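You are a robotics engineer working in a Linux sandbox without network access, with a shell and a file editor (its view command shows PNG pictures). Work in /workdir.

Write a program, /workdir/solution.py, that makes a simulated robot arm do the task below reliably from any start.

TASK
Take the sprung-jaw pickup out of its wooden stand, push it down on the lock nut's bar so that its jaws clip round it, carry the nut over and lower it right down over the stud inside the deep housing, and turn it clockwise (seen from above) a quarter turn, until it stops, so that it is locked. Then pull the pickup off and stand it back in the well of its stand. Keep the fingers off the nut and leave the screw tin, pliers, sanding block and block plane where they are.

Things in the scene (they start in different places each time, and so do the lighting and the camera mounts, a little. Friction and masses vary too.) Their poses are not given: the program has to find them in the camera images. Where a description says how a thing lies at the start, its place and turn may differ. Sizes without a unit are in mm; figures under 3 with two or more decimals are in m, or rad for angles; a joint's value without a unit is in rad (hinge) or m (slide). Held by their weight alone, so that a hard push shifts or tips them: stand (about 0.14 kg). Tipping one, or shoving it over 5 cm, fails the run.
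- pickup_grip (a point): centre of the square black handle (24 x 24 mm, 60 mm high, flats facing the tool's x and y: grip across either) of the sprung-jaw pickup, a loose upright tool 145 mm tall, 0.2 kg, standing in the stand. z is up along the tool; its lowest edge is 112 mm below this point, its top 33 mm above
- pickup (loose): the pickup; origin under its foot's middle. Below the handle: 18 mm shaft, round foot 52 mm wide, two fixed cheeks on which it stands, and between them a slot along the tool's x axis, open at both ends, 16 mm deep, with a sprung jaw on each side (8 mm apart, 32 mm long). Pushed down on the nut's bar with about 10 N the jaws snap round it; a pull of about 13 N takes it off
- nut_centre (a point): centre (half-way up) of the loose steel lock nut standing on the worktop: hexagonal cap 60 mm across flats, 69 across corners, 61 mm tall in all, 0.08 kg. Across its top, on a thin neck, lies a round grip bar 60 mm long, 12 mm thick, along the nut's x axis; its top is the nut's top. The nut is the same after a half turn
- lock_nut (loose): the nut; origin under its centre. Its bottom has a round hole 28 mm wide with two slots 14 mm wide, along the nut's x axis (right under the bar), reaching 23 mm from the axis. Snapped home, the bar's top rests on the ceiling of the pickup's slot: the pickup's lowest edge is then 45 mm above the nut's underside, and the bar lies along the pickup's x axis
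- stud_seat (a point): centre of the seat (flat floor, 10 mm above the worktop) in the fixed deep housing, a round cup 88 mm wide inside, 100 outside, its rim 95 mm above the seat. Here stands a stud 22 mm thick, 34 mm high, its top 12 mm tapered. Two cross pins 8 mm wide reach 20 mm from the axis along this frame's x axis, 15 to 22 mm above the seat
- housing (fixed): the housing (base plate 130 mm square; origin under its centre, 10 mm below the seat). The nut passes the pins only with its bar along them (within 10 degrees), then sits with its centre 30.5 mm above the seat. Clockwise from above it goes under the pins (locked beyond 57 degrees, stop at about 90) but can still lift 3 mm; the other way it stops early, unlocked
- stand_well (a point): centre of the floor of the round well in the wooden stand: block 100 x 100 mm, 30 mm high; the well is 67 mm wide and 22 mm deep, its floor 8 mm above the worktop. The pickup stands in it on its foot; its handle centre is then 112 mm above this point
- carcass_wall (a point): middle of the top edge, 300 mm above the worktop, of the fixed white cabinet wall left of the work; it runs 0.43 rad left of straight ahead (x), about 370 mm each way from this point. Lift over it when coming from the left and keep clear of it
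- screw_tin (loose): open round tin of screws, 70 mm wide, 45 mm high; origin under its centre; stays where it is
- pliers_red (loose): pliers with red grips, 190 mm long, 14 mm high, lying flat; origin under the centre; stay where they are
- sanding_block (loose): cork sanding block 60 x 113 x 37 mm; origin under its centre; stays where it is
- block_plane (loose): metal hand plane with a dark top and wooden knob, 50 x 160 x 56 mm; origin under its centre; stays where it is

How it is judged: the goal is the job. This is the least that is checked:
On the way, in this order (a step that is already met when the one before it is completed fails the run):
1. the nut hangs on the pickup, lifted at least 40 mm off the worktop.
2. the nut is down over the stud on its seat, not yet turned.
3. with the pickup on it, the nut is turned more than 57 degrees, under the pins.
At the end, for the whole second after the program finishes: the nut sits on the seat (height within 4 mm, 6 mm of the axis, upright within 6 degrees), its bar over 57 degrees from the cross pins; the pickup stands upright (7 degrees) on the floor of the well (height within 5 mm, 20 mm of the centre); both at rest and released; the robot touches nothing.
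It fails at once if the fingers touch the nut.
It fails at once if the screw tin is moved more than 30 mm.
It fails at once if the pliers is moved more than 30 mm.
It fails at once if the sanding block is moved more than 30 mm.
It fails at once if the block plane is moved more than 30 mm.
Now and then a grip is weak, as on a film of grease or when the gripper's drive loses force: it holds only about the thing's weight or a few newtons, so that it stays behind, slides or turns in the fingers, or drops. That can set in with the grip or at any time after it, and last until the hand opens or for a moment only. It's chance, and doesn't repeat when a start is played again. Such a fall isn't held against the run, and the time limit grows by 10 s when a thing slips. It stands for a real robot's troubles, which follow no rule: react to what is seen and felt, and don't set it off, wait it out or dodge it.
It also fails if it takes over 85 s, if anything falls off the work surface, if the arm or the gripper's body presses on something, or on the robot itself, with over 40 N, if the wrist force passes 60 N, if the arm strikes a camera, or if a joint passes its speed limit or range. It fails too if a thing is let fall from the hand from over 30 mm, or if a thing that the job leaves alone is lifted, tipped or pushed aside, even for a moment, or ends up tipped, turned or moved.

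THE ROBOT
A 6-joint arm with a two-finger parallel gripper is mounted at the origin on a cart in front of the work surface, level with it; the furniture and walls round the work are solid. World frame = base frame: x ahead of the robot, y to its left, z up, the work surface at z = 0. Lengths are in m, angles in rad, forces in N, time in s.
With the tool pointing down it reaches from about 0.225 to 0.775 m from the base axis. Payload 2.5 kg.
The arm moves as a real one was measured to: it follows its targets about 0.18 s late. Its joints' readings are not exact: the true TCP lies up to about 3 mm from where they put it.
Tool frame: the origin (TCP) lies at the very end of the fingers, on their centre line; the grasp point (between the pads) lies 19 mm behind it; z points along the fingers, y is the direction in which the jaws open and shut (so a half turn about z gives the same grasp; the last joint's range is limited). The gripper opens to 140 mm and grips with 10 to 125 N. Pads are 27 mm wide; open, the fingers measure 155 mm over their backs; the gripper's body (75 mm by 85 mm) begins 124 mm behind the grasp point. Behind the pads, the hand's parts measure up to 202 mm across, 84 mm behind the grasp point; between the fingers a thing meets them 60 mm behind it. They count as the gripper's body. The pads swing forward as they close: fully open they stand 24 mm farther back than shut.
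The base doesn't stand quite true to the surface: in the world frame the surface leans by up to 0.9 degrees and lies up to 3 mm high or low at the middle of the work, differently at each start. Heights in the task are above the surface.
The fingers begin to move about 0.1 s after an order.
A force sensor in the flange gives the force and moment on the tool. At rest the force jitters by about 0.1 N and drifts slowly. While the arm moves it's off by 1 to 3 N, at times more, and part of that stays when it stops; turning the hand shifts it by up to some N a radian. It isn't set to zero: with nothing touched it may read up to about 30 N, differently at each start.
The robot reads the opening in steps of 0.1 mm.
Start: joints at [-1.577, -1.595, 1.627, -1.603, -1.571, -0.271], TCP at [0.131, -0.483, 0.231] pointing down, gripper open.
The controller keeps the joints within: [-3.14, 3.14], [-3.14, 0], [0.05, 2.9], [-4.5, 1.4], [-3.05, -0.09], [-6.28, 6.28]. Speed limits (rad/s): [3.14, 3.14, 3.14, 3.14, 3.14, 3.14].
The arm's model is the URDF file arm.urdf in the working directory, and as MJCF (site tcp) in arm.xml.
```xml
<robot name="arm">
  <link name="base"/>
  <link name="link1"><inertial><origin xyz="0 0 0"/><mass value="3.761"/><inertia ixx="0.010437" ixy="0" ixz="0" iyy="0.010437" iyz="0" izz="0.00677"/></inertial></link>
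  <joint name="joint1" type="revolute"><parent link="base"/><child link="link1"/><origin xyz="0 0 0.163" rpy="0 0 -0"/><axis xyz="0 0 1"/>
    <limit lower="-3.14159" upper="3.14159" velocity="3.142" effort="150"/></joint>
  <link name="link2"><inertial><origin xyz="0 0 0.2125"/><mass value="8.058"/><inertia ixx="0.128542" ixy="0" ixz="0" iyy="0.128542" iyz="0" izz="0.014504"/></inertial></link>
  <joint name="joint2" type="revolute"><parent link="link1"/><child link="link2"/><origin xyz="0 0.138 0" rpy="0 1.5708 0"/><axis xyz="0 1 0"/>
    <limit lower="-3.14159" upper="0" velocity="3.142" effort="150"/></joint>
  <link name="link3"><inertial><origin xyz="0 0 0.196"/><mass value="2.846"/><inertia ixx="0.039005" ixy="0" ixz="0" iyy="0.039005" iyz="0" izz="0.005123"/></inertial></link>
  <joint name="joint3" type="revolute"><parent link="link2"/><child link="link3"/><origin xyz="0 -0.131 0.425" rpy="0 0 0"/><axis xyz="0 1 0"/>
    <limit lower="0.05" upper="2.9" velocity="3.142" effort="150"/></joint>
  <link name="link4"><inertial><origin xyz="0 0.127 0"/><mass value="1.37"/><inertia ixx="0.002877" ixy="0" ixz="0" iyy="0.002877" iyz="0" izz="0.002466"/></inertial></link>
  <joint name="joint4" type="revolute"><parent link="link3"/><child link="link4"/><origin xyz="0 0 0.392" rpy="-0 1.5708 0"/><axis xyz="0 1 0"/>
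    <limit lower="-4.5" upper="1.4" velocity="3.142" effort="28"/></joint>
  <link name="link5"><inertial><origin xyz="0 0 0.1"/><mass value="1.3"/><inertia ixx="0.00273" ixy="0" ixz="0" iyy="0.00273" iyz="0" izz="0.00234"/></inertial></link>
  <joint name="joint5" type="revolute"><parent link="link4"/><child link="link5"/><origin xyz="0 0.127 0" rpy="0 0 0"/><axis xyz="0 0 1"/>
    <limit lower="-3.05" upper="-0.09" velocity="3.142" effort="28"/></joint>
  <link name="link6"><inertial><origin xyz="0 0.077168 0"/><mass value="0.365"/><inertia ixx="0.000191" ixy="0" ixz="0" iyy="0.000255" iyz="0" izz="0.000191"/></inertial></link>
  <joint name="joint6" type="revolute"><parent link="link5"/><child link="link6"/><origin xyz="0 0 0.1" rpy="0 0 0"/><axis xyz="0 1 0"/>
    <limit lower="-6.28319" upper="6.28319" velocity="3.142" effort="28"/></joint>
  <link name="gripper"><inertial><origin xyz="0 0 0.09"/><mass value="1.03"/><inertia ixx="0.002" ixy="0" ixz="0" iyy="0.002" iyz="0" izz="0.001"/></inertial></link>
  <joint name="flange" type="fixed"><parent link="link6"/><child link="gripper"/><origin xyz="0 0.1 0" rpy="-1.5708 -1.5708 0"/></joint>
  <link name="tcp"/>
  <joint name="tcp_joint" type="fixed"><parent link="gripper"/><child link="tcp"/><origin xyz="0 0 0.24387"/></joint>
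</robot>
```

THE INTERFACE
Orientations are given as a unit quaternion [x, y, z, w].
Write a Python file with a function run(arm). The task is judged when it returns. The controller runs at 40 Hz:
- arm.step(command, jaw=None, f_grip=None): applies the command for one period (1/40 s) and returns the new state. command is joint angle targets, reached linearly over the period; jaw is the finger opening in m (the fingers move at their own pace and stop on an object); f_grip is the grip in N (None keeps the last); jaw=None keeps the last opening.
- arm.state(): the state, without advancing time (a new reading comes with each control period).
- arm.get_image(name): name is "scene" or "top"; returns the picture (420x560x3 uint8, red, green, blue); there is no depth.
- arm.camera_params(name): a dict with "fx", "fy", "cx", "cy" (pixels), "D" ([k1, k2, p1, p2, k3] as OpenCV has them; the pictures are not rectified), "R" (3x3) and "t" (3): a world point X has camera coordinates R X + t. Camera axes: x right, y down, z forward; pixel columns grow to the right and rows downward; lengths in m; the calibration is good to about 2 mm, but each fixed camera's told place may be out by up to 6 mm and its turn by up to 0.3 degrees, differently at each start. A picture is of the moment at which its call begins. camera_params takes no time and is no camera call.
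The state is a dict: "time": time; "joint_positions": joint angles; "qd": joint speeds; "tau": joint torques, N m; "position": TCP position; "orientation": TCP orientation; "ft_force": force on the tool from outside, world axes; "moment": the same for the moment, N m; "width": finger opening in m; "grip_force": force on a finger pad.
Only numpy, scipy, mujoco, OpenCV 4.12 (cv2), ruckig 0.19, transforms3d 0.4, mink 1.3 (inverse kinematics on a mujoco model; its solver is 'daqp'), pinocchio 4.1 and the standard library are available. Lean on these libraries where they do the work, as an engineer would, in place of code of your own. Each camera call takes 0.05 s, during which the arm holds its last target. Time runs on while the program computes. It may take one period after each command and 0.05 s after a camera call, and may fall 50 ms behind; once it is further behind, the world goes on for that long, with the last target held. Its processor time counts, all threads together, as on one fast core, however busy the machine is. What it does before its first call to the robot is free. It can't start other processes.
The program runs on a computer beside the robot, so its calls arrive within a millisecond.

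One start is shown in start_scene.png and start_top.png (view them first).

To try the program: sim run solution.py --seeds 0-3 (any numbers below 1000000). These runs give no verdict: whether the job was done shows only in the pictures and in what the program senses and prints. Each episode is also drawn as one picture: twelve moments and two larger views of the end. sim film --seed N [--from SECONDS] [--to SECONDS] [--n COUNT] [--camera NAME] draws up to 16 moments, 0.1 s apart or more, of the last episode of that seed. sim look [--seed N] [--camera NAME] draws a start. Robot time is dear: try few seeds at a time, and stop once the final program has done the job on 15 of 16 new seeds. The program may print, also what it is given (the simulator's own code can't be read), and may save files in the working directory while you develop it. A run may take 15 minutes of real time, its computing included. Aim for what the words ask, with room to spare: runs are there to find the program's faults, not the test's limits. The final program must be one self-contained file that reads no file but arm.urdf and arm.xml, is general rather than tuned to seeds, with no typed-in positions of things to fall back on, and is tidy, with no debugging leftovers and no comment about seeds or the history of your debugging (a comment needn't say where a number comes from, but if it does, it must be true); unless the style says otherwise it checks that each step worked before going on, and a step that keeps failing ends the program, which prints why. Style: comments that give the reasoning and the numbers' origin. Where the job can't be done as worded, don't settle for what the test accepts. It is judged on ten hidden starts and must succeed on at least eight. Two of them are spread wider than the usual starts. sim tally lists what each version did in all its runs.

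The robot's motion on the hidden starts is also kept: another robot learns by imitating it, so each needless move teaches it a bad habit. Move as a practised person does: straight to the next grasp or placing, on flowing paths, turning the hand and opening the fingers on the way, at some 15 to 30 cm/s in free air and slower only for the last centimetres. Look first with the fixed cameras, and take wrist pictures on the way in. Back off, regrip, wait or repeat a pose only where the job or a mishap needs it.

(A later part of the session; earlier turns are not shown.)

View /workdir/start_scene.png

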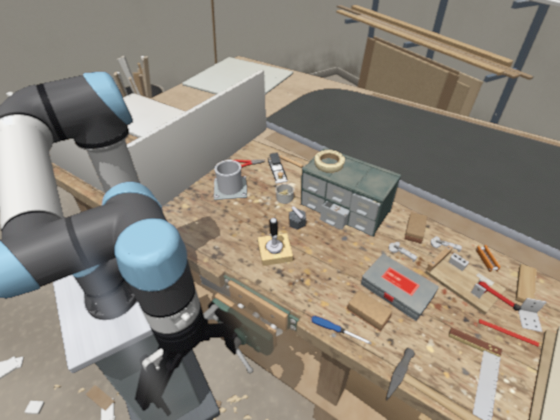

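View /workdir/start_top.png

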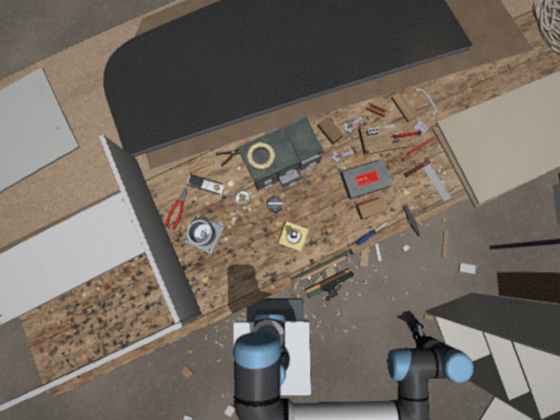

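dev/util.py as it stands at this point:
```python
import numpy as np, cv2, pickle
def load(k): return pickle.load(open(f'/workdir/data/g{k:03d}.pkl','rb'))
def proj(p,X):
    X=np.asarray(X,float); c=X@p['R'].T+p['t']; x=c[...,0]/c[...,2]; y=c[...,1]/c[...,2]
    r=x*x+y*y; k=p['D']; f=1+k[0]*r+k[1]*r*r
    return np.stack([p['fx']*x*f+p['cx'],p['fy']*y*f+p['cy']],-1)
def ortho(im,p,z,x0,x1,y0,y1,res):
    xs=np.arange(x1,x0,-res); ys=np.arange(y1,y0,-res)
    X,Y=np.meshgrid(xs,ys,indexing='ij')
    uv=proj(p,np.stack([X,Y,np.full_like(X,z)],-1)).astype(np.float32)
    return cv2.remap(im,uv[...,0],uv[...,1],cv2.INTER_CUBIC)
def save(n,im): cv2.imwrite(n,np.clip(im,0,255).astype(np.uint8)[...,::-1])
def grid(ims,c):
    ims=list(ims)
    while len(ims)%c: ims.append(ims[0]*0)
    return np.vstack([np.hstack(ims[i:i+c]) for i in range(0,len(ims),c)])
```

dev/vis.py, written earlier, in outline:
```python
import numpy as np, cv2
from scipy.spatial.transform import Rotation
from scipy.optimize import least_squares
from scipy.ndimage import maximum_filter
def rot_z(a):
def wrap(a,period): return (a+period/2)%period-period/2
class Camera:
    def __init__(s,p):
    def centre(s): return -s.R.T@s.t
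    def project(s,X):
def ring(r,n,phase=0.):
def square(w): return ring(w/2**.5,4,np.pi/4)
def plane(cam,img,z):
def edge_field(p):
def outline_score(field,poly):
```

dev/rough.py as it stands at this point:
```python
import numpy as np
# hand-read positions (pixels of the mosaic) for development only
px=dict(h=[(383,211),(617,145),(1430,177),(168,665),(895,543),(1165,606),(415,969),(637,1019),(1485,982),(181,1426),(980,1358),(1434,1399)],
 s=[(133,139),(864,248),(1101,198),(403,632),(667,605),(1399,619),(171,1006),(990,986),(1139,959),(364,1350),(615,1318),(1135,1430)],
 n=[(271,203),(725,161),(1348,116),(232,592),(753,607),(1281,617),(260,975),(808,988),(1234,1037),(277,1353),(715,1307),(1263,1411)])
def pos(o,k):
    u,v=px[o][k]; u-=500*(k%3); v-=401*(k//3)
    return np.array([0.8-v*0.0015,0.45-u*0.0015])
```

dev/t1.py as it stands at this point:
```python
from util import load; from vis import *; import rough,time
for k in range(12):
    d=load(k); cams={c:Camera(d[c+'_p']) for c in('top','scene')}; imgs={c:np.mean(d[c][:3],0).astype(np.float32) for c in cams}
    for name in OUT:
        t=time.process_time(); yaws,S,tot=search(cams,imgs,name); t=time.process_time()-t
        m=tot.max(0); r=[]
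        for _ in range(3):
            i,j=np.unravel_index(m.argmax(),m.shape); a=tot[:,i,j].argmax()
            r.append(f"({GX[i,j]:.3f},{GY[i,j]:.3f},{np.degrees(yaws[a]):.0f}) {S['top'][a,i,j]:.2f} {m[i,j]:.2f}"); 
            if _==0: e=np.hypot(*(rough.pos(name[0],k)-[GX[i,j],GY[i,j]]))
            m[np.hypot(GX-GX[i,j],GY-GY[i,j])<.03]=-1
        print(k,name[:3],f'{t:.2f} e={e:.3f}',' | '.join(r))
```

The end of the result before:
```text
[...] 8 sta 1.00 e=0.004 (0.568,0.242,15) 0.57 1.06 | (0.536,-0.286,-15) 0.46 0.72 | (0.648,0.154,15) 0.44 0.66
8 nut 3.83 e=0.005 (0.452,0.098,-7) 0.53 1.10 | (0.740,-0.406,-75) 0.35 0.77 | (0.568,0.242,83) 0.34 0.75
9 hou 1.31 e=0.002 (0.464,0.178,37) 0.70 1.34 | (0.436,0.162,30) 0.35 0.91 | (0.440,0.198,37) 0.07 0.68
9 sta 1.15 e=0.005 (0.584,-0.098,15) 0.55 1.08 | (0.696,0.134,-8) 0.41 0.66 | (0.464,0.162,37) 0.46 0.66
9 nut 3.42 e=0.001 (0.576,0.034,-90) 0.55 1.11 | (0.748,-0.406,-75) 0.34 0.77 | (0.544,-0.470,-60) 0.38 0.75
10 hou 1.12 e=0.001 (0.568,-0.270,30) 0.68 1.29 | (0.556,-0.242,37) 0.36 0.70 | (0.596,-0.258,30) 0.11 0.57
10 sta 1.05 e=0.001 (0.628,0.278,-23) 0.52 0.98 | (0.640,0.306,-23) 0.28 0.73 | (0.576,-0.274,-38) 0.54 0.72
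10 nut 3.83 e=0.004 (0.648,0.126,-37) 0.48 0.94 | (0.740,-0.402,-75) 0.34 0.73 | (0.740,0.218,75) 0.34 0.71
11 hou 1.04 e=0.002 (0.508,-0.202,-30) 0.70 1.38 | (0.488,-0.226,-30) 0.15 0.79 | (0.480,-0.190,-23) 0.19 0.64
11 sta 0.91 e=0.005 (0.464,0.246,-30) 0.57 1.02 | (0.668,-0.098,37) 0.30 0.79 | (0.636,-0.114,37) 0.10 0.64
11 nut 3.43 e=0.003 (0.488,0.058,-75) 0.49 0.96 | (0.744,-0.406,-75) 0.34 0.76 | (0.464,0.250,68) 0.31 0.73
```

```bash
cd /workdir/dev; cat > t2.py <<'E'
from util import load; from vis import *; import time,cProfile,pstats
d=load(0); cams={c:Camera(d[c+'_p']) for c in('top','scene')}; imgs={c:np.mean(d[c][:3],0).astype(np.float32) for c in cams}
cProfile.run("search(cams,imgs,'nut')",'/tmp/p'); pstats.Stats('/tmp/p').sort_stats('tottime').print_stats(8)
t=time.process_time(); s=0
for i in range(1000000): s+=i
print(time.process_time()-t)
E
python3 t2.py; OPENBLAS_NUM_THREADS=1 OMP_NUM_THREADS=1 python3 t2.py; lscpu | head -20; env | grep -i thread
```

```text
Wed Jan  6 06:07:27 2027    /tmp/p

         8040 function calls in 5.476 seconds

   Ordered by: internal time
   List reduced from 55 to 8 due to restriction <8>

   ncalls  tottime  percall  cumtime  percall filename:lineno(function)
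      192    4.718    0.025    4.718    0.025 {filter2D}
        1    0.573    0.573    5.475    5.475 /workdir/dev/vis.py:49(search)
       96    0.073    0.001    4.835    0.050 /workdir/dev/vis.py:36(outline_score)
      112    0.023    0.000    0.023    0.000 {method 'reduce' of 'numpy.ufunc' objects}
        4    0.019    0.005    0.025    0.006 /workdir/dev/vis.py:16(project)
      960    0.015    0.000    0.015    0.000 {method 'at' of 'numpy.ufunc' objects}
        4    0.005    0.001    0.005    0.001 {remap}


0.2810026309999998
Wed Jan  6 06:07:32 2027    /tmp/p

         8040 function calls in 4.115 seconds

   Ordered by: internal time
   List reduced from 55 to 8 due to restriction <8>

   ncalls  tottime  percall  cumtime  percall filename:lineno(function)
      192    3.511    0.018    3.511    0.018 {filter2D}
        1    0.455    0.455    4.114    4.114 /workdir/dev/vis.py:49(search)
       96    0.057    0.001    3.603    0.038 /workdir/dev/vis.py:36(outline_score)
      112    0.020    0.000    0.020    0.000 {method 'reduce' of 'numpy.ufunc' objects}
        4    0.015    0.004    0.020    0.005 /workdir/dev/vis.py:16(project)
      960    0.011    0.000    0.011    0.000 {method 'at' of 'numpy.ufunc' objects}
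        4    0.004    0.001    0.004    0.001 {remap}


0.1780768720000001
bash: lscpu: command not found
```

```bash
cd /workdir/dev; python3 - <<'E'
s=open('vis.py').read()
s=s[:s.index('RES=0.004')]
s+='''
RES=0.004
GX,GY=np.meshgrid(np.arange(0.16,0.86,RES,dtype=np.float32),np.arange(-0.58,0.58,RES,dtype=np.float32),indexing='ij')
PAD=24
class PlanView:
    def __init__(s,cam,img,z):
        uv=cam.project(np.dstack([GX[::5,::5],GY[::5,::5],np.full_like(GX[::5,::5],z)])).astype(np.float32)
        uv=cv2.warpAffine(uv,np.float32([[5,0,0],[0,5,0]]),GX.shape[::-1],borderMode=cv2.BORDER_REPLICATE)
        p=cv2.remap(img,uv,None,cv2.INTER_LINEAR)
        gx=cv2.Sobel(p,-1,0,1,scale=1/8); gy=cv2.Sobel(p,-1,1,0,scale=1/8)
        one=np.ones((1,3),np.float32)
        xx,yy,xy=(cv2.transform(a*b,one) for a,b in((gx,gx),(gy,gy),(gx,gy)))
        n=xx+yy+144
        s.c2,s.s2=np.pad((xx-yy)/n,PAD),np.pad(2*xy/n,PAD)
        s.grey=np.pad(np.clip(1.5-7*(p[...,0]-p[...,2])/(p[...,0]+p[...,2]+1),0,1),PAD)
    @staticmethod
    def shifted_sum(field,pts):
        out=np.zeros(GX.shape,np.float32)
        for i,j in np.rint(pts/RES).astype(int)+PAD: out+=field[i:i+GX.shape[0],j:j+GX.shape[1]]
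        return out
    def outline(s,poly):
        out=0;count=0
        for a,b in zip(poly,np.roll(poly,-1,0)):
            n=max(1,round(np.linalg.norm(b-a)/0.012)); ang=2*np.arctan2(*(b-a)[::-1])
            f=cv2.addWeighted(s.c2,-np.cos(ang),s.s2,-np.sin(ang),0)
            out=out+s.shifted_sum(f,a+np.outer((np.arange(n)+.5)/n,b-a)); count+=n
        return out/count
    def greyness(s,pts): return s.shifted_sum(s.grey,pts)/len(pts)
BAR=np.array([[.03,.005],[-.03,.005],[-.03,-.005],[.03,-.005]])
def turned(p,a): return p@rot_z(a)[:2,:2].T
def search(cams,imgs):
    V={(c,z):PlanView(cams[c],imgs[c],z) for c in cams for z in(0.01,0.03,0.05,0.105)}
    def both(f):
        return f('top')+cv2.dilate(f('scene'),np.ones((9,9),np.uint8))
    def best_turn(f,period,step):
        yaws=np.arange(-period/2,period/2-1e-6,np.radians(step)); s=np.array([f(a) for a in yaws]); return s.max(0),yaws,s
    out={}
    m,yaws,s=best_turn(lambda a:V['top',0.01].outline(turned(square(.13),a)),np.pi/2,10)
    out['housing']=(m+both(lambda c:V[c,0.105].outline(ring(.05,20))+V[c,0.105].outline(ring(.043,20)))/2+V['top',0.105].greyness(ring(.04,8))/2,yaws,s)
    m,yaws,s=best_turn(lambda a:V['top',0.03].outline(turned(square(.1),a)),np.pi/2,10)
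    out['stand']=(m+both(lambda c:V[c,0.03].outline(ring(.026,12)))/2+(V['top',0.03].greyness(ring(.018,8))-V['top',0.03].greyness(ring(.043,12)))/2,yaws,s)
    m,yaws,s=best_turn(lambda a:V['top',0.05].outline(turned(HEX,a))+V['top',0.05].outline(turned(BAR,a)),np.pi,15)
    out['nut']=(m+V['top',0.05].greyness(ring(.022,8))-V['top',0.05].greyness(ring(.048,12)),yaws,s)
    return out
'''
open('vis.py','w').write(s)
E
cat > t1.py <<'E'
from util import load; from vis import *; import rough,time
for k in range(12):
    d=load(k); cams={c:Camera(d[c+'_p']) for c in('top','scene')}; imgs={c:np.mean(d[c][:3],0).astype(np.float32) for c in cams}
    t=time.process_time(); o=search(cams,imgs); t=time.process_time()-t
    for name,(m,yaws,s) in o.items():
        r=[]
        for _ in range(3):
            i,j=np.unravel_index(m.argmax(),m.shape); a=s[:,i,j].argmax()
            r.append(f"({GX[i,j]:.3f},{GY[i,j]:.3f},{np.degrees(yaws[a]):.0f}) {m[i,j]:.2f}"); 
            if _==0: e=np.hypot(*(rough.pos(name[0],k)-[GX[i,j],GY[i,j]]))
            m[np.hypot(GX-GX[i,j],GY-GY[i,j])<.03]=-1
        print(k,name[:3],f'{t:.2f} e={e:.3f}',' | '.join(r))
E
python3 t1.py
```

```text
0 hou 0.16 e=0.005 (0.488,-0.124,15) 2.66 | (0.468,-0.100,25) 1.75 | (0.468,-0.148,-5) 1.65
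0 sta 0.16 e=0.002 (0.592,0.252,-25) 1.53 | (0.488,0.044,-35) 1.00 | (0.752,0.244,15) 0.94
0 nut 0.16 e=0.005 (0.496,0.048,-0) 1.85 | (0.592,0.248,60) 1.75 | (0.668,0.120,-30) 1.42
1 hou 0.15 e=0.002 (0.584,0.276,-5) 2.33 | (0.572,0.248,15) 1.60 | (0.604,0.252,15) 1.32
1 sta 0.15 e=0.004 (0.432,-0.096,25) 1.81 | (0.728,0.272,15) 1.09 | (0.568,0.112,-35) 0.99
1 nut 0.15 e=0.006 (0.564,0.112,-45) 1.84 | (0.700,0.132,-45) 1.45 | (0.428,-0.096,-90) 1.33
2 hou 0.16 e=0.002 (0.536,-0.196,-35) 2.66 | (0.512,-0.176,25) 1.60 | (0.512,-0.216,-15) 1.60
2 sta 0.16 e=0.002 (0.504,0.300,-25) 1.64 | (0.728,0.288,-35) 0.96 | (0.628,-0.076,35) 0.90
2 nut 0.16 e=0.004 (0.628,-0.068,30) 2.11 | (0.504,0.296,75) 1.78 | (0.680,0.120,60) 1.49
3 hou 0.18 e=0.002 (0.404,0.200,-25) 2.66 | (0.392,0.172,-25) 1.87 | (0.424,0.176,-45) 1.52
3 sta 0.18 e=0.002 (0.452,-0.156,5) 1.82 | (0.512,0.100,-15) 1.03 | (0.760,0.272,5) 0.97
3 nut 0.18 e=0.003 (0.516,0.104,-15) 1.78 | (0.648,0.084,45) 1.76 | (0.448,-0.152,60) 1.40
4 hou 0.18 e=0.006 (0.592,-0.140,-25) 2.69 | (0.580,-0.168,-25) 1.58 | (0.564,-0.128,-25) 1.55
4 sta 0.18 e=0.002 (0.496,0.200,-25) 1.74 | (0.496,0.068,15) 1.00 | (0.756,0.280,15) 0.98
4 nut 0.18 e=0.002 (0.492,0.072,45) 1.99 | (0.656,0.116,45) 1.64 | (0.492,0.200,30) 1.51
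5 hou 0.18 e=0.008 (0.500,0.204,-35) 2.54 | (0.476,0.184,15) 1.89 | (0.480,0.228,-25) 1.35
5 sta 0.18 e=0.001 (0.472,-0.148,-15) 1.67 | (0.716,0.220,15) 1.07 | (0.748,0.272,5) 0.99
5 nut 0.18 e=0.000 (0.476,0.028,-30) 2.23 | (0.624,0.116,45) 1.84 | (0.476,-0.144,-60) 1.48
6 hou 0.16 e=0.003 (0.552,-0.172,-15) 2.58 | (0.540,-0.144,5) 1.60 | (0.572,-0.148,5) 1.52
6 sta 0.16 e=0.002 (0.496,0.192,-5) 1.46 | (0.700,0.228,5) 0.96 | (0.548,0.056,35) 0.89
6 nut 0.16 e=0.000 (0.540,0.060,-0) 2.13 | (0.660,0.096,-45) 1.45 | (0.492,0.196,-75) 1.42
7 hou 0.16 e=0.004 (0.476,0.248,25) 2.53 | (0.452,0.228,5) 1.72 | (0.488,0.220,15) 1.52
7 sta 0.16 e=0.005 (0.528,-0.288,-15) 1.70 | (0.736,0.256,25) 0.93 | (0.656,0.136,15) 0.88
7 nut 0.16 e=0.001 (0.520,-0.012,30) 1.80 | (0.524,-0.288,60) 1.77 | (0.648,0.132,30) 1.61
8 hou 0.16 e=0.003 (0.532,-0.276,-15) 2.50 | (0.552,-0.252,15) 1.67 | (0.520,-0.248,5) 1.63
8 sta 0.16 e=0.007 (0.564,0.248,15) 1.65 | (0.732,0.264,15) 1.11 | (0.452,0.096,-15) 1.03
8 nut 0.16 e=0.001 (0.448,0.100,-15) 2.01 | (0.568,0.244,60) 1.67 | (0.648,0.148,-30) 1.52
9 hou 0.16 e=0.003 (0.464,0.176,35) 2.60 | (0.436,0.164,25) 1.69 | (0.452,0.204,15) 1.49
9 sta 0.16 e=0.005 (0.584,-0.096,15) 1.73 | (0.696,0.136,-15) 0.98 | (0.572,0.028,5) 0.95
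9 nut 0.16 e=0.002 (0.576,0.036,-90) 2.14 | (0.704,0.120,-45) 1.56 | (0.580,-0.096,-15) 1.55
10 hou 0.15 e=0.002 (0.568,-0.268,25) 2.49 | (0.556,-0.240,25) 1.58 | (0.548,-0.292,35) 1.31
10 sta 0.15 e=0.003 (0.628,0.280,-25) 1.54 | (0.736,0.268,15) 1.03 | (0.576,-0.276,35) 0.93
10 nut 0.15 e=0.004 (0.648,0.128,-30) 1.91 | (0.540,0.128,45) 1.77 | (0.636,0.280,30) 1.44
11 hou 0.16 e=0.002 (0.504,-0.200,-25) 2.57 | (0.492,-0.228,-25) 1.41 | (0.528,-0.220,5) 1.37
11 sta 0.16 e=0.005 (0.464,0.248,-25) 1.74 | (0.840,0.036,-45) 0.88 | (0.484,0.056,5) 0.88
11 nut 0.16 e=0.004 (0.492,0.056,-75) 2.06 | (0.464,0.248,45) 2.01 | (0.836,-0.304,15) 1.30
```

```bash
cd /workdir/dev; cat > mot.py <<'E'
import mujoco, mink
from ruckig import Ruckig, InputParameter, OutputParameter, Result, ControlInterface, Synchronization
DT=1/40
class Hand:
    def __init__(s,arm):
        s.arm=arm
        s.model=mujoco.MjModel.from_xml_path('arm.xml'); s.data=mujoco.MjData(s.model)
        s.st=arm.state(); s.q=np.array(s.st['joint_positions'])
        R=Rotation.from_quat(s.st['orientation']).as_matrix()
        s.x=np.r_[s.st['position'],np.arctan2(R[1,0],R[0,0]),0.]
        s.otg=Ruckig(5,DT); s.i=InputParameter(5); s.o=OutputParameter(5)
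        s.i.current_position=s.x.tolist(); s.i.synchronization=Synchronization.Phase
        s.i.max_acceleration=[1,1,1,4,4]; s.i.max_jerk=[6,6,6,25,25]; s.jaw=None; s.f=None
    def ik(s,x):
        R=rot_z(x[3])@np.diag([1,-1,-1.])@Rotation.from_rotvec([0,x[4],0]).as_matrix()
        J=np.zeros((6,6))
        for _ in range(3):
            s.data.qpos[:]=s.q; mujoco.mj_kinematics(s.model,s.data); mujoco.mj_comPos(s.model,s.data)
            mujoco.mj_jacSite(s.model,s.data,J[:3],J[3:],0)
            e=np.r_[x[:3]-s.data.site_xpos[0],Rotation.from_matrix(R@s.data.site_xmat[0].reshape(3,3).T).as_rotvec()]
            s.q=s.q+np.linalg.solve(J,e)
        return s.q
    def go(s,x,v=0.25,until=None,w=1.2):
        s.i.target_position=list(x); s.i.max_velocity=[v,v,v,w,w]
        while True:
            r=s.otg.update(s.i,s.o); s.o.pass_to_input(s.i); s.x=np.array(s.o.new_position)
            s.st=s.arm.step(s.ik(s.x),s.jaw,s.f)
            if until and until():
                s.i.current_velocity=[0]*5; s.i.current_acceleration=[0]*5; return True
            if r!=Result.Working: return False
    def wait(s,t):
        for _ in range(round(t/DT)): s.st=s.arm.step(s.q,s.jaw,s.f)
E
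cat > rec.py <<'E'
import pickle as _pk, os as _os, traceback as _tb
class _Rec:
    def __init__(s,a): s.a=a; s.log=[]; s.imgs=[]; s.marks=[]
    def step(s,q,jaw=None,f_grip=None):
        st=s.a.step(q,jaw,f_grip); s.log.append(dict(st,cmd=np.array(q),jaw=jaw,f=f_grip)); return st
    def state(s): return s.a.state()
    def get_image(s,n):
        st=s.a.state(); im=s.a.get_image(n); s.imgs.append((n,st,im)); return im
    def camera_params(s,n): return s.a.camera_params(n)
_run=run
def run(arm):
    r=_Rec(arm)
    try: _run(r)
    except Exception: _tb.print_exc(); print(_tb.format_exc())
    k=len([f for f in _os.listdir('/workdir/data') if f.startswith('r')])
    while _os.path.exists(f'/workdir/data/r{k:03d}.pkl'): k+=1
    _pk.dump(dict(log=r.log,imgs=r.imgs,p={n:arm.camera_params(n) for n in('top','scene')}),open(f'/workdir/data/r{k:03d}.pkl','wb'))
    print('log',k)
E
cat > e1_body.py <<'E'
def run(arm):
    import time
    cams={c:Camera(arm.camera_params(c)) for c in('top','scene')}; imgs={c:arm.get_image(c).astype(np.float32) for c in cams}
    t0=arm.state()['time']; c0=time.process_time(); o=search(cams,imgs); P={}
    for name,(m,yaws,s) in o.items():
        for p in P.values(): m[np.hypot(GX-p[0],GY-p[1])<.06]=-1
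        i,j=np.unravel_index(m.argmax(),m.shape); P[name]=np.array([GX[i,j],GY[i,j],yaws[s[:,i,j].argmax()]],float)
    c1=time.process_time()
    h=Hand(arm); h.wait(0.025); print(P,t0,h.st['time'],c1-c0)
    x,y,a=P['stand']; h.jaw=0.06; h.f=40
    h.go([x,y,0.19,a,0]); h.go([x,y,0.101,a,0],0.12); h.wait(.4); arm.get_image('scene'); arm.get_image('top')
    h.jaw=0; h.wait(1.2); arm.get_image('scene');arm.get_image('top')
    h.go([x,y,0.2,a,0],0.15); h.wait(.6); arm.get_image('scene');arm.get_image('top')
    h.go([x,y,0.3,a,0]);
    for pose in ([0.30,-0.45,0.62,0,0],[0.30,-0.45,0.62,-.5,0],[0.30,-0.45,0.62,1.05,0],[0.28,-0.50,0.62,1.05,-0.8],[0.28,-0.50,0.62,1.05,0.8]):
        h.go(pose); h.wait(.5); arm.get_image('scene')
    h.go([x,y,0.3,a,0]); h.go([x,y,0.14,a,0]); h.go([x,y,0.102,a,0],.03); h.wait(.5)
    f0=h.st['ft_force'][2]
    h.go([x,y,0.09,a,0],.005,until=lambda:h.st['ft_force'][2]-f0>8); h.wait(1)
    h.go([x,y,0.101,a,0],.02); h.jaw=.06; h.wait(.7); h.go([x,y,0.19,a,0])
E
cat vis.py mot.py e1_body.py rec.py > e1.py; cd ..; sim run dev/e1.py --seeds 1
```

```text
seed 1: stopped at 10.22 s: joint 4 passed its speed limit (10.22 s, 0.12 s of it while the program computed)
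  peaks (forces smoothed over 0.04 s; joint_speed as a share of its limit): {'wrist_N': 46.99, 'joint_speed': 1.1}
  printed:
    {'housing': array([ 0.58400083,  0.27600175, -0.08726646]), 'stand': array([ 0.43200055, -0.095999  ,  0.43633231]), 'nut': array([ 0.56400084,  0.11200142, -0.78539816])} 0.1 0.2417 0.25355132599999997
seed 1 drawn, picture: /workdir/pics/film_13_1.png
1 run
```

View /workdir/pics/film_13_1.png

```bash
cd /workdir; ls data pics
```

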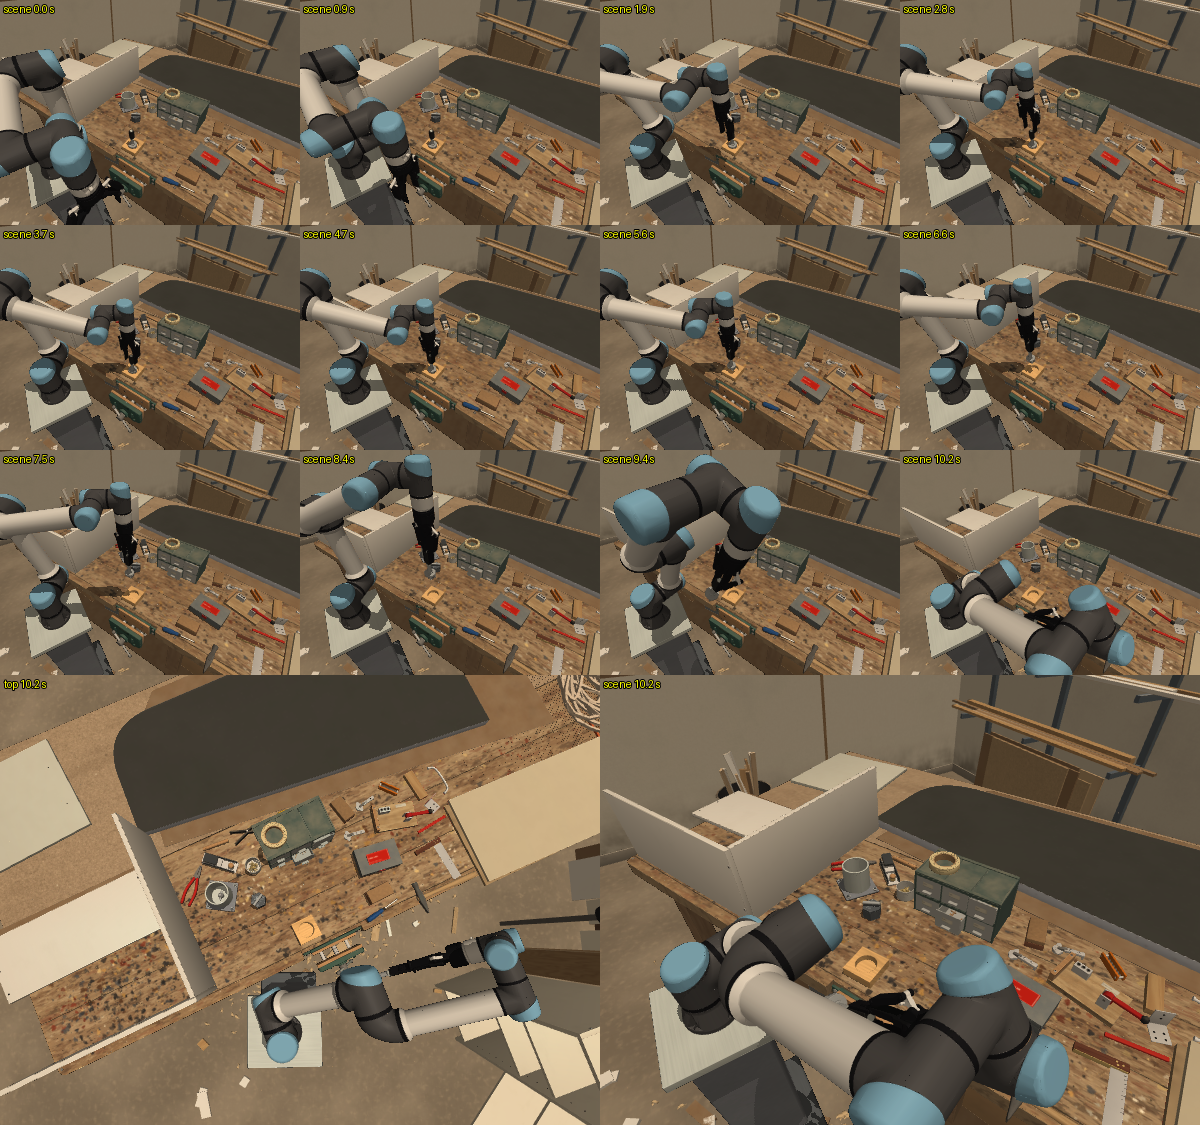

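```text
data:
g000.pkl
g001.pkl
g002.pkl
g003.pkl
g004.pkl
g005.pkl
g006.pkl
g007.pkl
g008.pkl
g009.pkl
g010.pkl
g011.pkl

pics:
film_13_1.png
look_1.png
look_2.png
```

```bash
cd /workdir/dev; python3 - <<'E'
import mujoco,numpy as np
from util import *
m=mujoco.MjModel.from_xml_path('../arm.xml'); d=mujoco.MjData(m); p=load(1)['scene_p']; C=-p['R'].T@p['t']
for q in ([-1.15,-1.75,1.7,-3.0,-1.57,0],[-1.25,-1.95,1.85,-3.1,-1.57,0],[-1.3,-2.1,1.9,-3.1,-1.57,0],[-1.3,-2.15,2.0,-3.2,-1.9,0],[-1.3,-2.15,2.0,-3.2,-1.2,0],[-1.45,-2.2,2.1,-3.2,-1.57,0]):
    d.qpos[:]=q; mujoco.mj_kinematics(m,d); z=d.site_xmat[0].reshape(3,3)[:,2]; f=d.site_xpos[0]+.09*z
    print(q,f.round(2),z.round(2),np.linalg.norm(f-C).round(2),(z@(C-f)/np.linalg.norm(f-C)).round(2),proj(p,f).round())
E
```

```text
[-1.15, -1.75, 1.7, -3.0, -1.57, 0] [ 0.43 -0.64  0.66] [ 0.41 -0.91 -0.09] 0.42 -0.02 [441. 229.]
[-1.25, -1.95, 1.85, -3.1, -1.57, 0] [ 0.34 -0.58  0.72] [ 0.32 -0.95  0.06] 0.34 0.4 [344. 189.]
[-1.3, -2.1, 1.9, -3.1, -1.57, 0] [ 0.29 -0.53  0.77] [ 0.26 -0.95  0.16] 0.33 0.7 [262. 126.]
[-1.3, -2.15, 2.0, -3.2, -1.9, 0] [ 0.14 -0.52  0.76] [-0.06 -0.98  0.2 ] 0.32 0.91 [ 90. 193.]
[-1.3, -2.15, 2.0, -3.2, -1.2, 0] [ 0.42 -0.43  0.76] [ 0.59 -0.78  0.19] 0.47 0.31 [324.  74.]
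[-1.45, -2.2, 2.1, -3.2, -1.57, 0] [ 0.2  -0.53  0.71] [ 0.12 -0.98  0.16] 0.34 0.8 [187. 218.]
```

```bash
cd /workdir/dev; python3 - <<'E'
s=open('e1_body.py').read()
a=s.index('    for pose in'); b=s.index('    h.go([x,y,0.3,a,0]); h.go([x,y,0.14')
s=s[:a]+'''    q0=h.q.copy()
    def jm(q,T):
        q=np.array(q); a=h.q.copy(); n=int(T/DT)
        for k in range(1,n+1):
            u=k/n; h.q=a+(q-a)*u*u*(3-2*u); h.st=arm.step(h.q)
        h.wait(.4)
    jm([-1.2,-1.9,1.82,-3.1,-1.57,q0[5]],2.5); arm.get_image('scene')
    for k in (1,2,3): jm([-1.2,-1.9,1.82,-3.1,-1.57,q0[5]+k*np.pi/4],.8); arm.get_image('scene')
    jm([-1.45,-2.2,2.1,-3.2,-1.57,q0[5]+np.pi/2],1); arm.get_image('scene')
    jm([-1.45,-2.2,2.1,-3.2,-1.57,q0[5]],1.2); arm.get_image('scene')
    jm(q0,3)
'''+s[b:]
open('e1_body.py','w').write(s)
s=open('rec.py').read()
s=s.replace("    except Exception: _tb.print_exc(); print(_tb.format_exc())","    except BaseException: print(_tb.format_exc())")
open('rec.py','w').write(s)
E
cat vis.py mot.py e1_body.py rec.py > e1.py; cd ..; sim run dev/e1.py --seeds 1; cd dev; python3 -c "
from util import *
from scipy.spatial.transform import Rotation as Ro
r=pickle.load(open('../data/r000.pkl','rb')); o=[]
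for n,st,im in r['imgs'][2:]:
    if n!='scene': continue
    X=st['position']+Ro.from_quat(st['orientation']).apply([0,0,.05]); p=r['p'][n]; u,v=proj(p,X); s=(p['R']@X+p['t'])[2]*7
    o.append(cv2.warpAffine(im,np.array([[1/s,0,u-250/s],[0,1/s,v-250/s]]),(500,500),flags=cv2.INTER_LANCZOS4|cv2.WARP_INVERSE_MAP))
save('/tmp/a.png',grid(o,3))
"
```

View /tmp/a.png

```text
seed 1: ran (28.55 s, 0.5 s of it while the program computed)
  peaks (forces smoothed over 0.04 s; joint_speed as a share of its limit): {'wrist_N': 16.87, 'joint_speed': 0.61}
  printed:
    {'housing': array([ 0.58400083,  0.27600175, -0.08726646]), 'stand': array([ 0.43200055, -0.095999  ,  0.43633231]), 'nut': array([ 0.56400084,  0.11200142, -0.78539816])} 0.2833 0.4333 1.0379196229999998
    log 0
seed 1 drawn, picture: /workdir/pics/film_14_1.png
1 run
```

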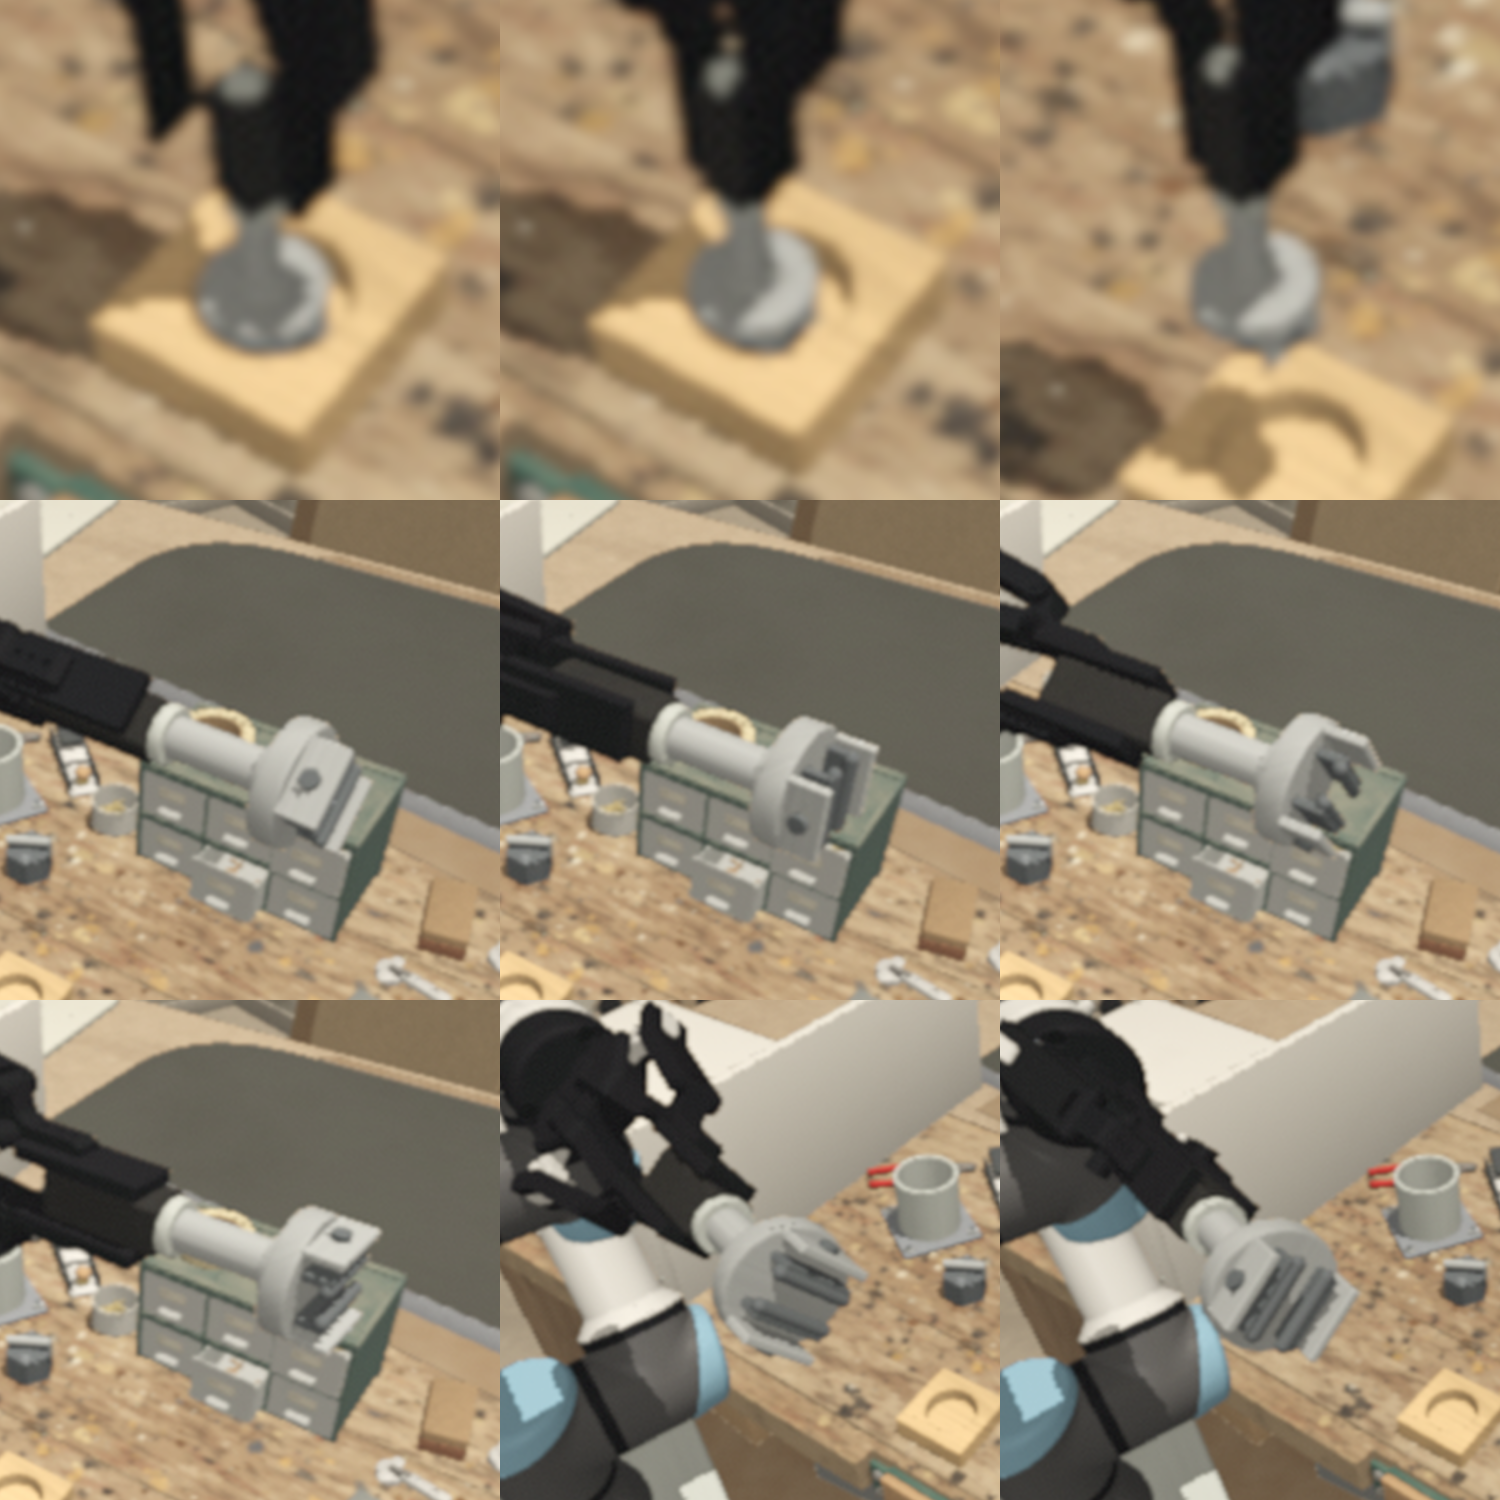

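```bash
cd /workdir/dev; cat > plot.py <<'E'
import sys,mujoco
from util import *
from scipy.spatial.transform import Rotation as Ro
m=mujoco.MjModel.from_xml_path('/workdir/arm.xml'); d=mujoco.MjData(m)
def getlog(k):
    r=pickle.load(open(f'/workdir/data/r{k:03d}.pkl','rb')); L=r['log']; g=lambda n:np.array([s[n] for s in L])
    cp=[];cy=[]
    for s in L:
        d.qpos[:]=s['cmd']; mujoco.mj_kinematics(m,d); cp.append(d.site_xpos[0].copy()); R=d.site_xmat[0]; cy.append(np.arctan2(R[3],R[0]))
    R=Ro.from_quat(g('orientation')).as_matrix()
    return r,dict(t=g('time'),p=g('position'),cp=np.array(cp),F=g('ft_force'),M=g('moment'),w=g('width'),g=g('grip_force'),yaw=np.unwrap(np.arctan2(R[:,1,0],R[:,0,0])),cy=np.unwrap(cy),tau=g('tau'))
def panel(t,Y,title,W=1500,H=190):
    im=np.full((H,W,3),255,np.uint8); Y=np.array(Y,float).reshape(len(t),-1); lo,hi=Y.min(),Y.max(); pad=(hi-lo)*.05+1e-6; lo-=pad;hi+=pad
    X=60+(t-t[0])/(t[-1]-t[0])*(W-70); st=1 if t[-1]-t[0]>8 else .25
    for tt in np.arange(np.ceil(t[0]/st)*st,t[-1],st):
        x=int(60+(tt-t[0])/(t[-1]-t[0])*(W-70)); cv2.line(im,(x,0),(x,H),(225,)*3); cv2.putText(im,f'{tt:g}',(x,H-3),0,.35,(0,0,0))
    for v in np.linspace(lo+pad,hi-pad,5):
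        y=int(H-(v-lo)/(hi-lo)*H); cv2.line(im,(60,y),(W,y),(225,)*3); cv2.putText(im,f'{v:.4g}',(2,y+4),0,.38,(0,0,0))
    for y,c in zip(Y.T,[(220,0,0),(0,150,0),(0,0,220),(0,0,0)]):
        cv2.polylines(im,[np.rint(np.c_[X,H-(y-lo)/(hi-lo)*H]*16).astype(np.int32)],False,c,1,cv2.LINE_AA,4)
    cv2.putText(im,title,(70,14),0,.5,(0,0,0)); im[-1]=0; return im
if __name__=='__main__':
    r,L=getlog(int(sys.argv[1])); t0,t1=(float(a) for a in sys.argv[2:4]) if len(sys.argv)>2 else (0,999)
    s=(L['t']>=t0)&(L['t']<=t1); L={k:v[s] for k,v in L.items()}; t=L['t']
    sp=np.linalg.norm(np.gradient(L['p'],t,axis=0),axis=1)
    save('/tmp/p.png',np.vstack([panel(t,np.c_[L['p'][:,2],L['cp'][:,2]]*1e3,'z, cmd z'),panel(t,(L['p']-L['p'][0])[:,:2]*1e3,'xy'),panel(t,np.degrees(np.c_[L['yaw'],L['cy']]),'yaw',H=120),panel(t,L['F']-L['F'][0],'F',H=300),panel(t,L['M']-L['M'][0],'M',H=240),panel(t,np.c_[np.minimum(L['w']*1e3,70),L['g']],'width, grip',H=150),panel(t,sp*100,'speed',H=120)]))
E
python3 plot.py 0; cp /tmp/p.png /tmp/p1.png; python3 plot.py 0 22 28
```

View /tmp/p1.png

View /tmp/p.png

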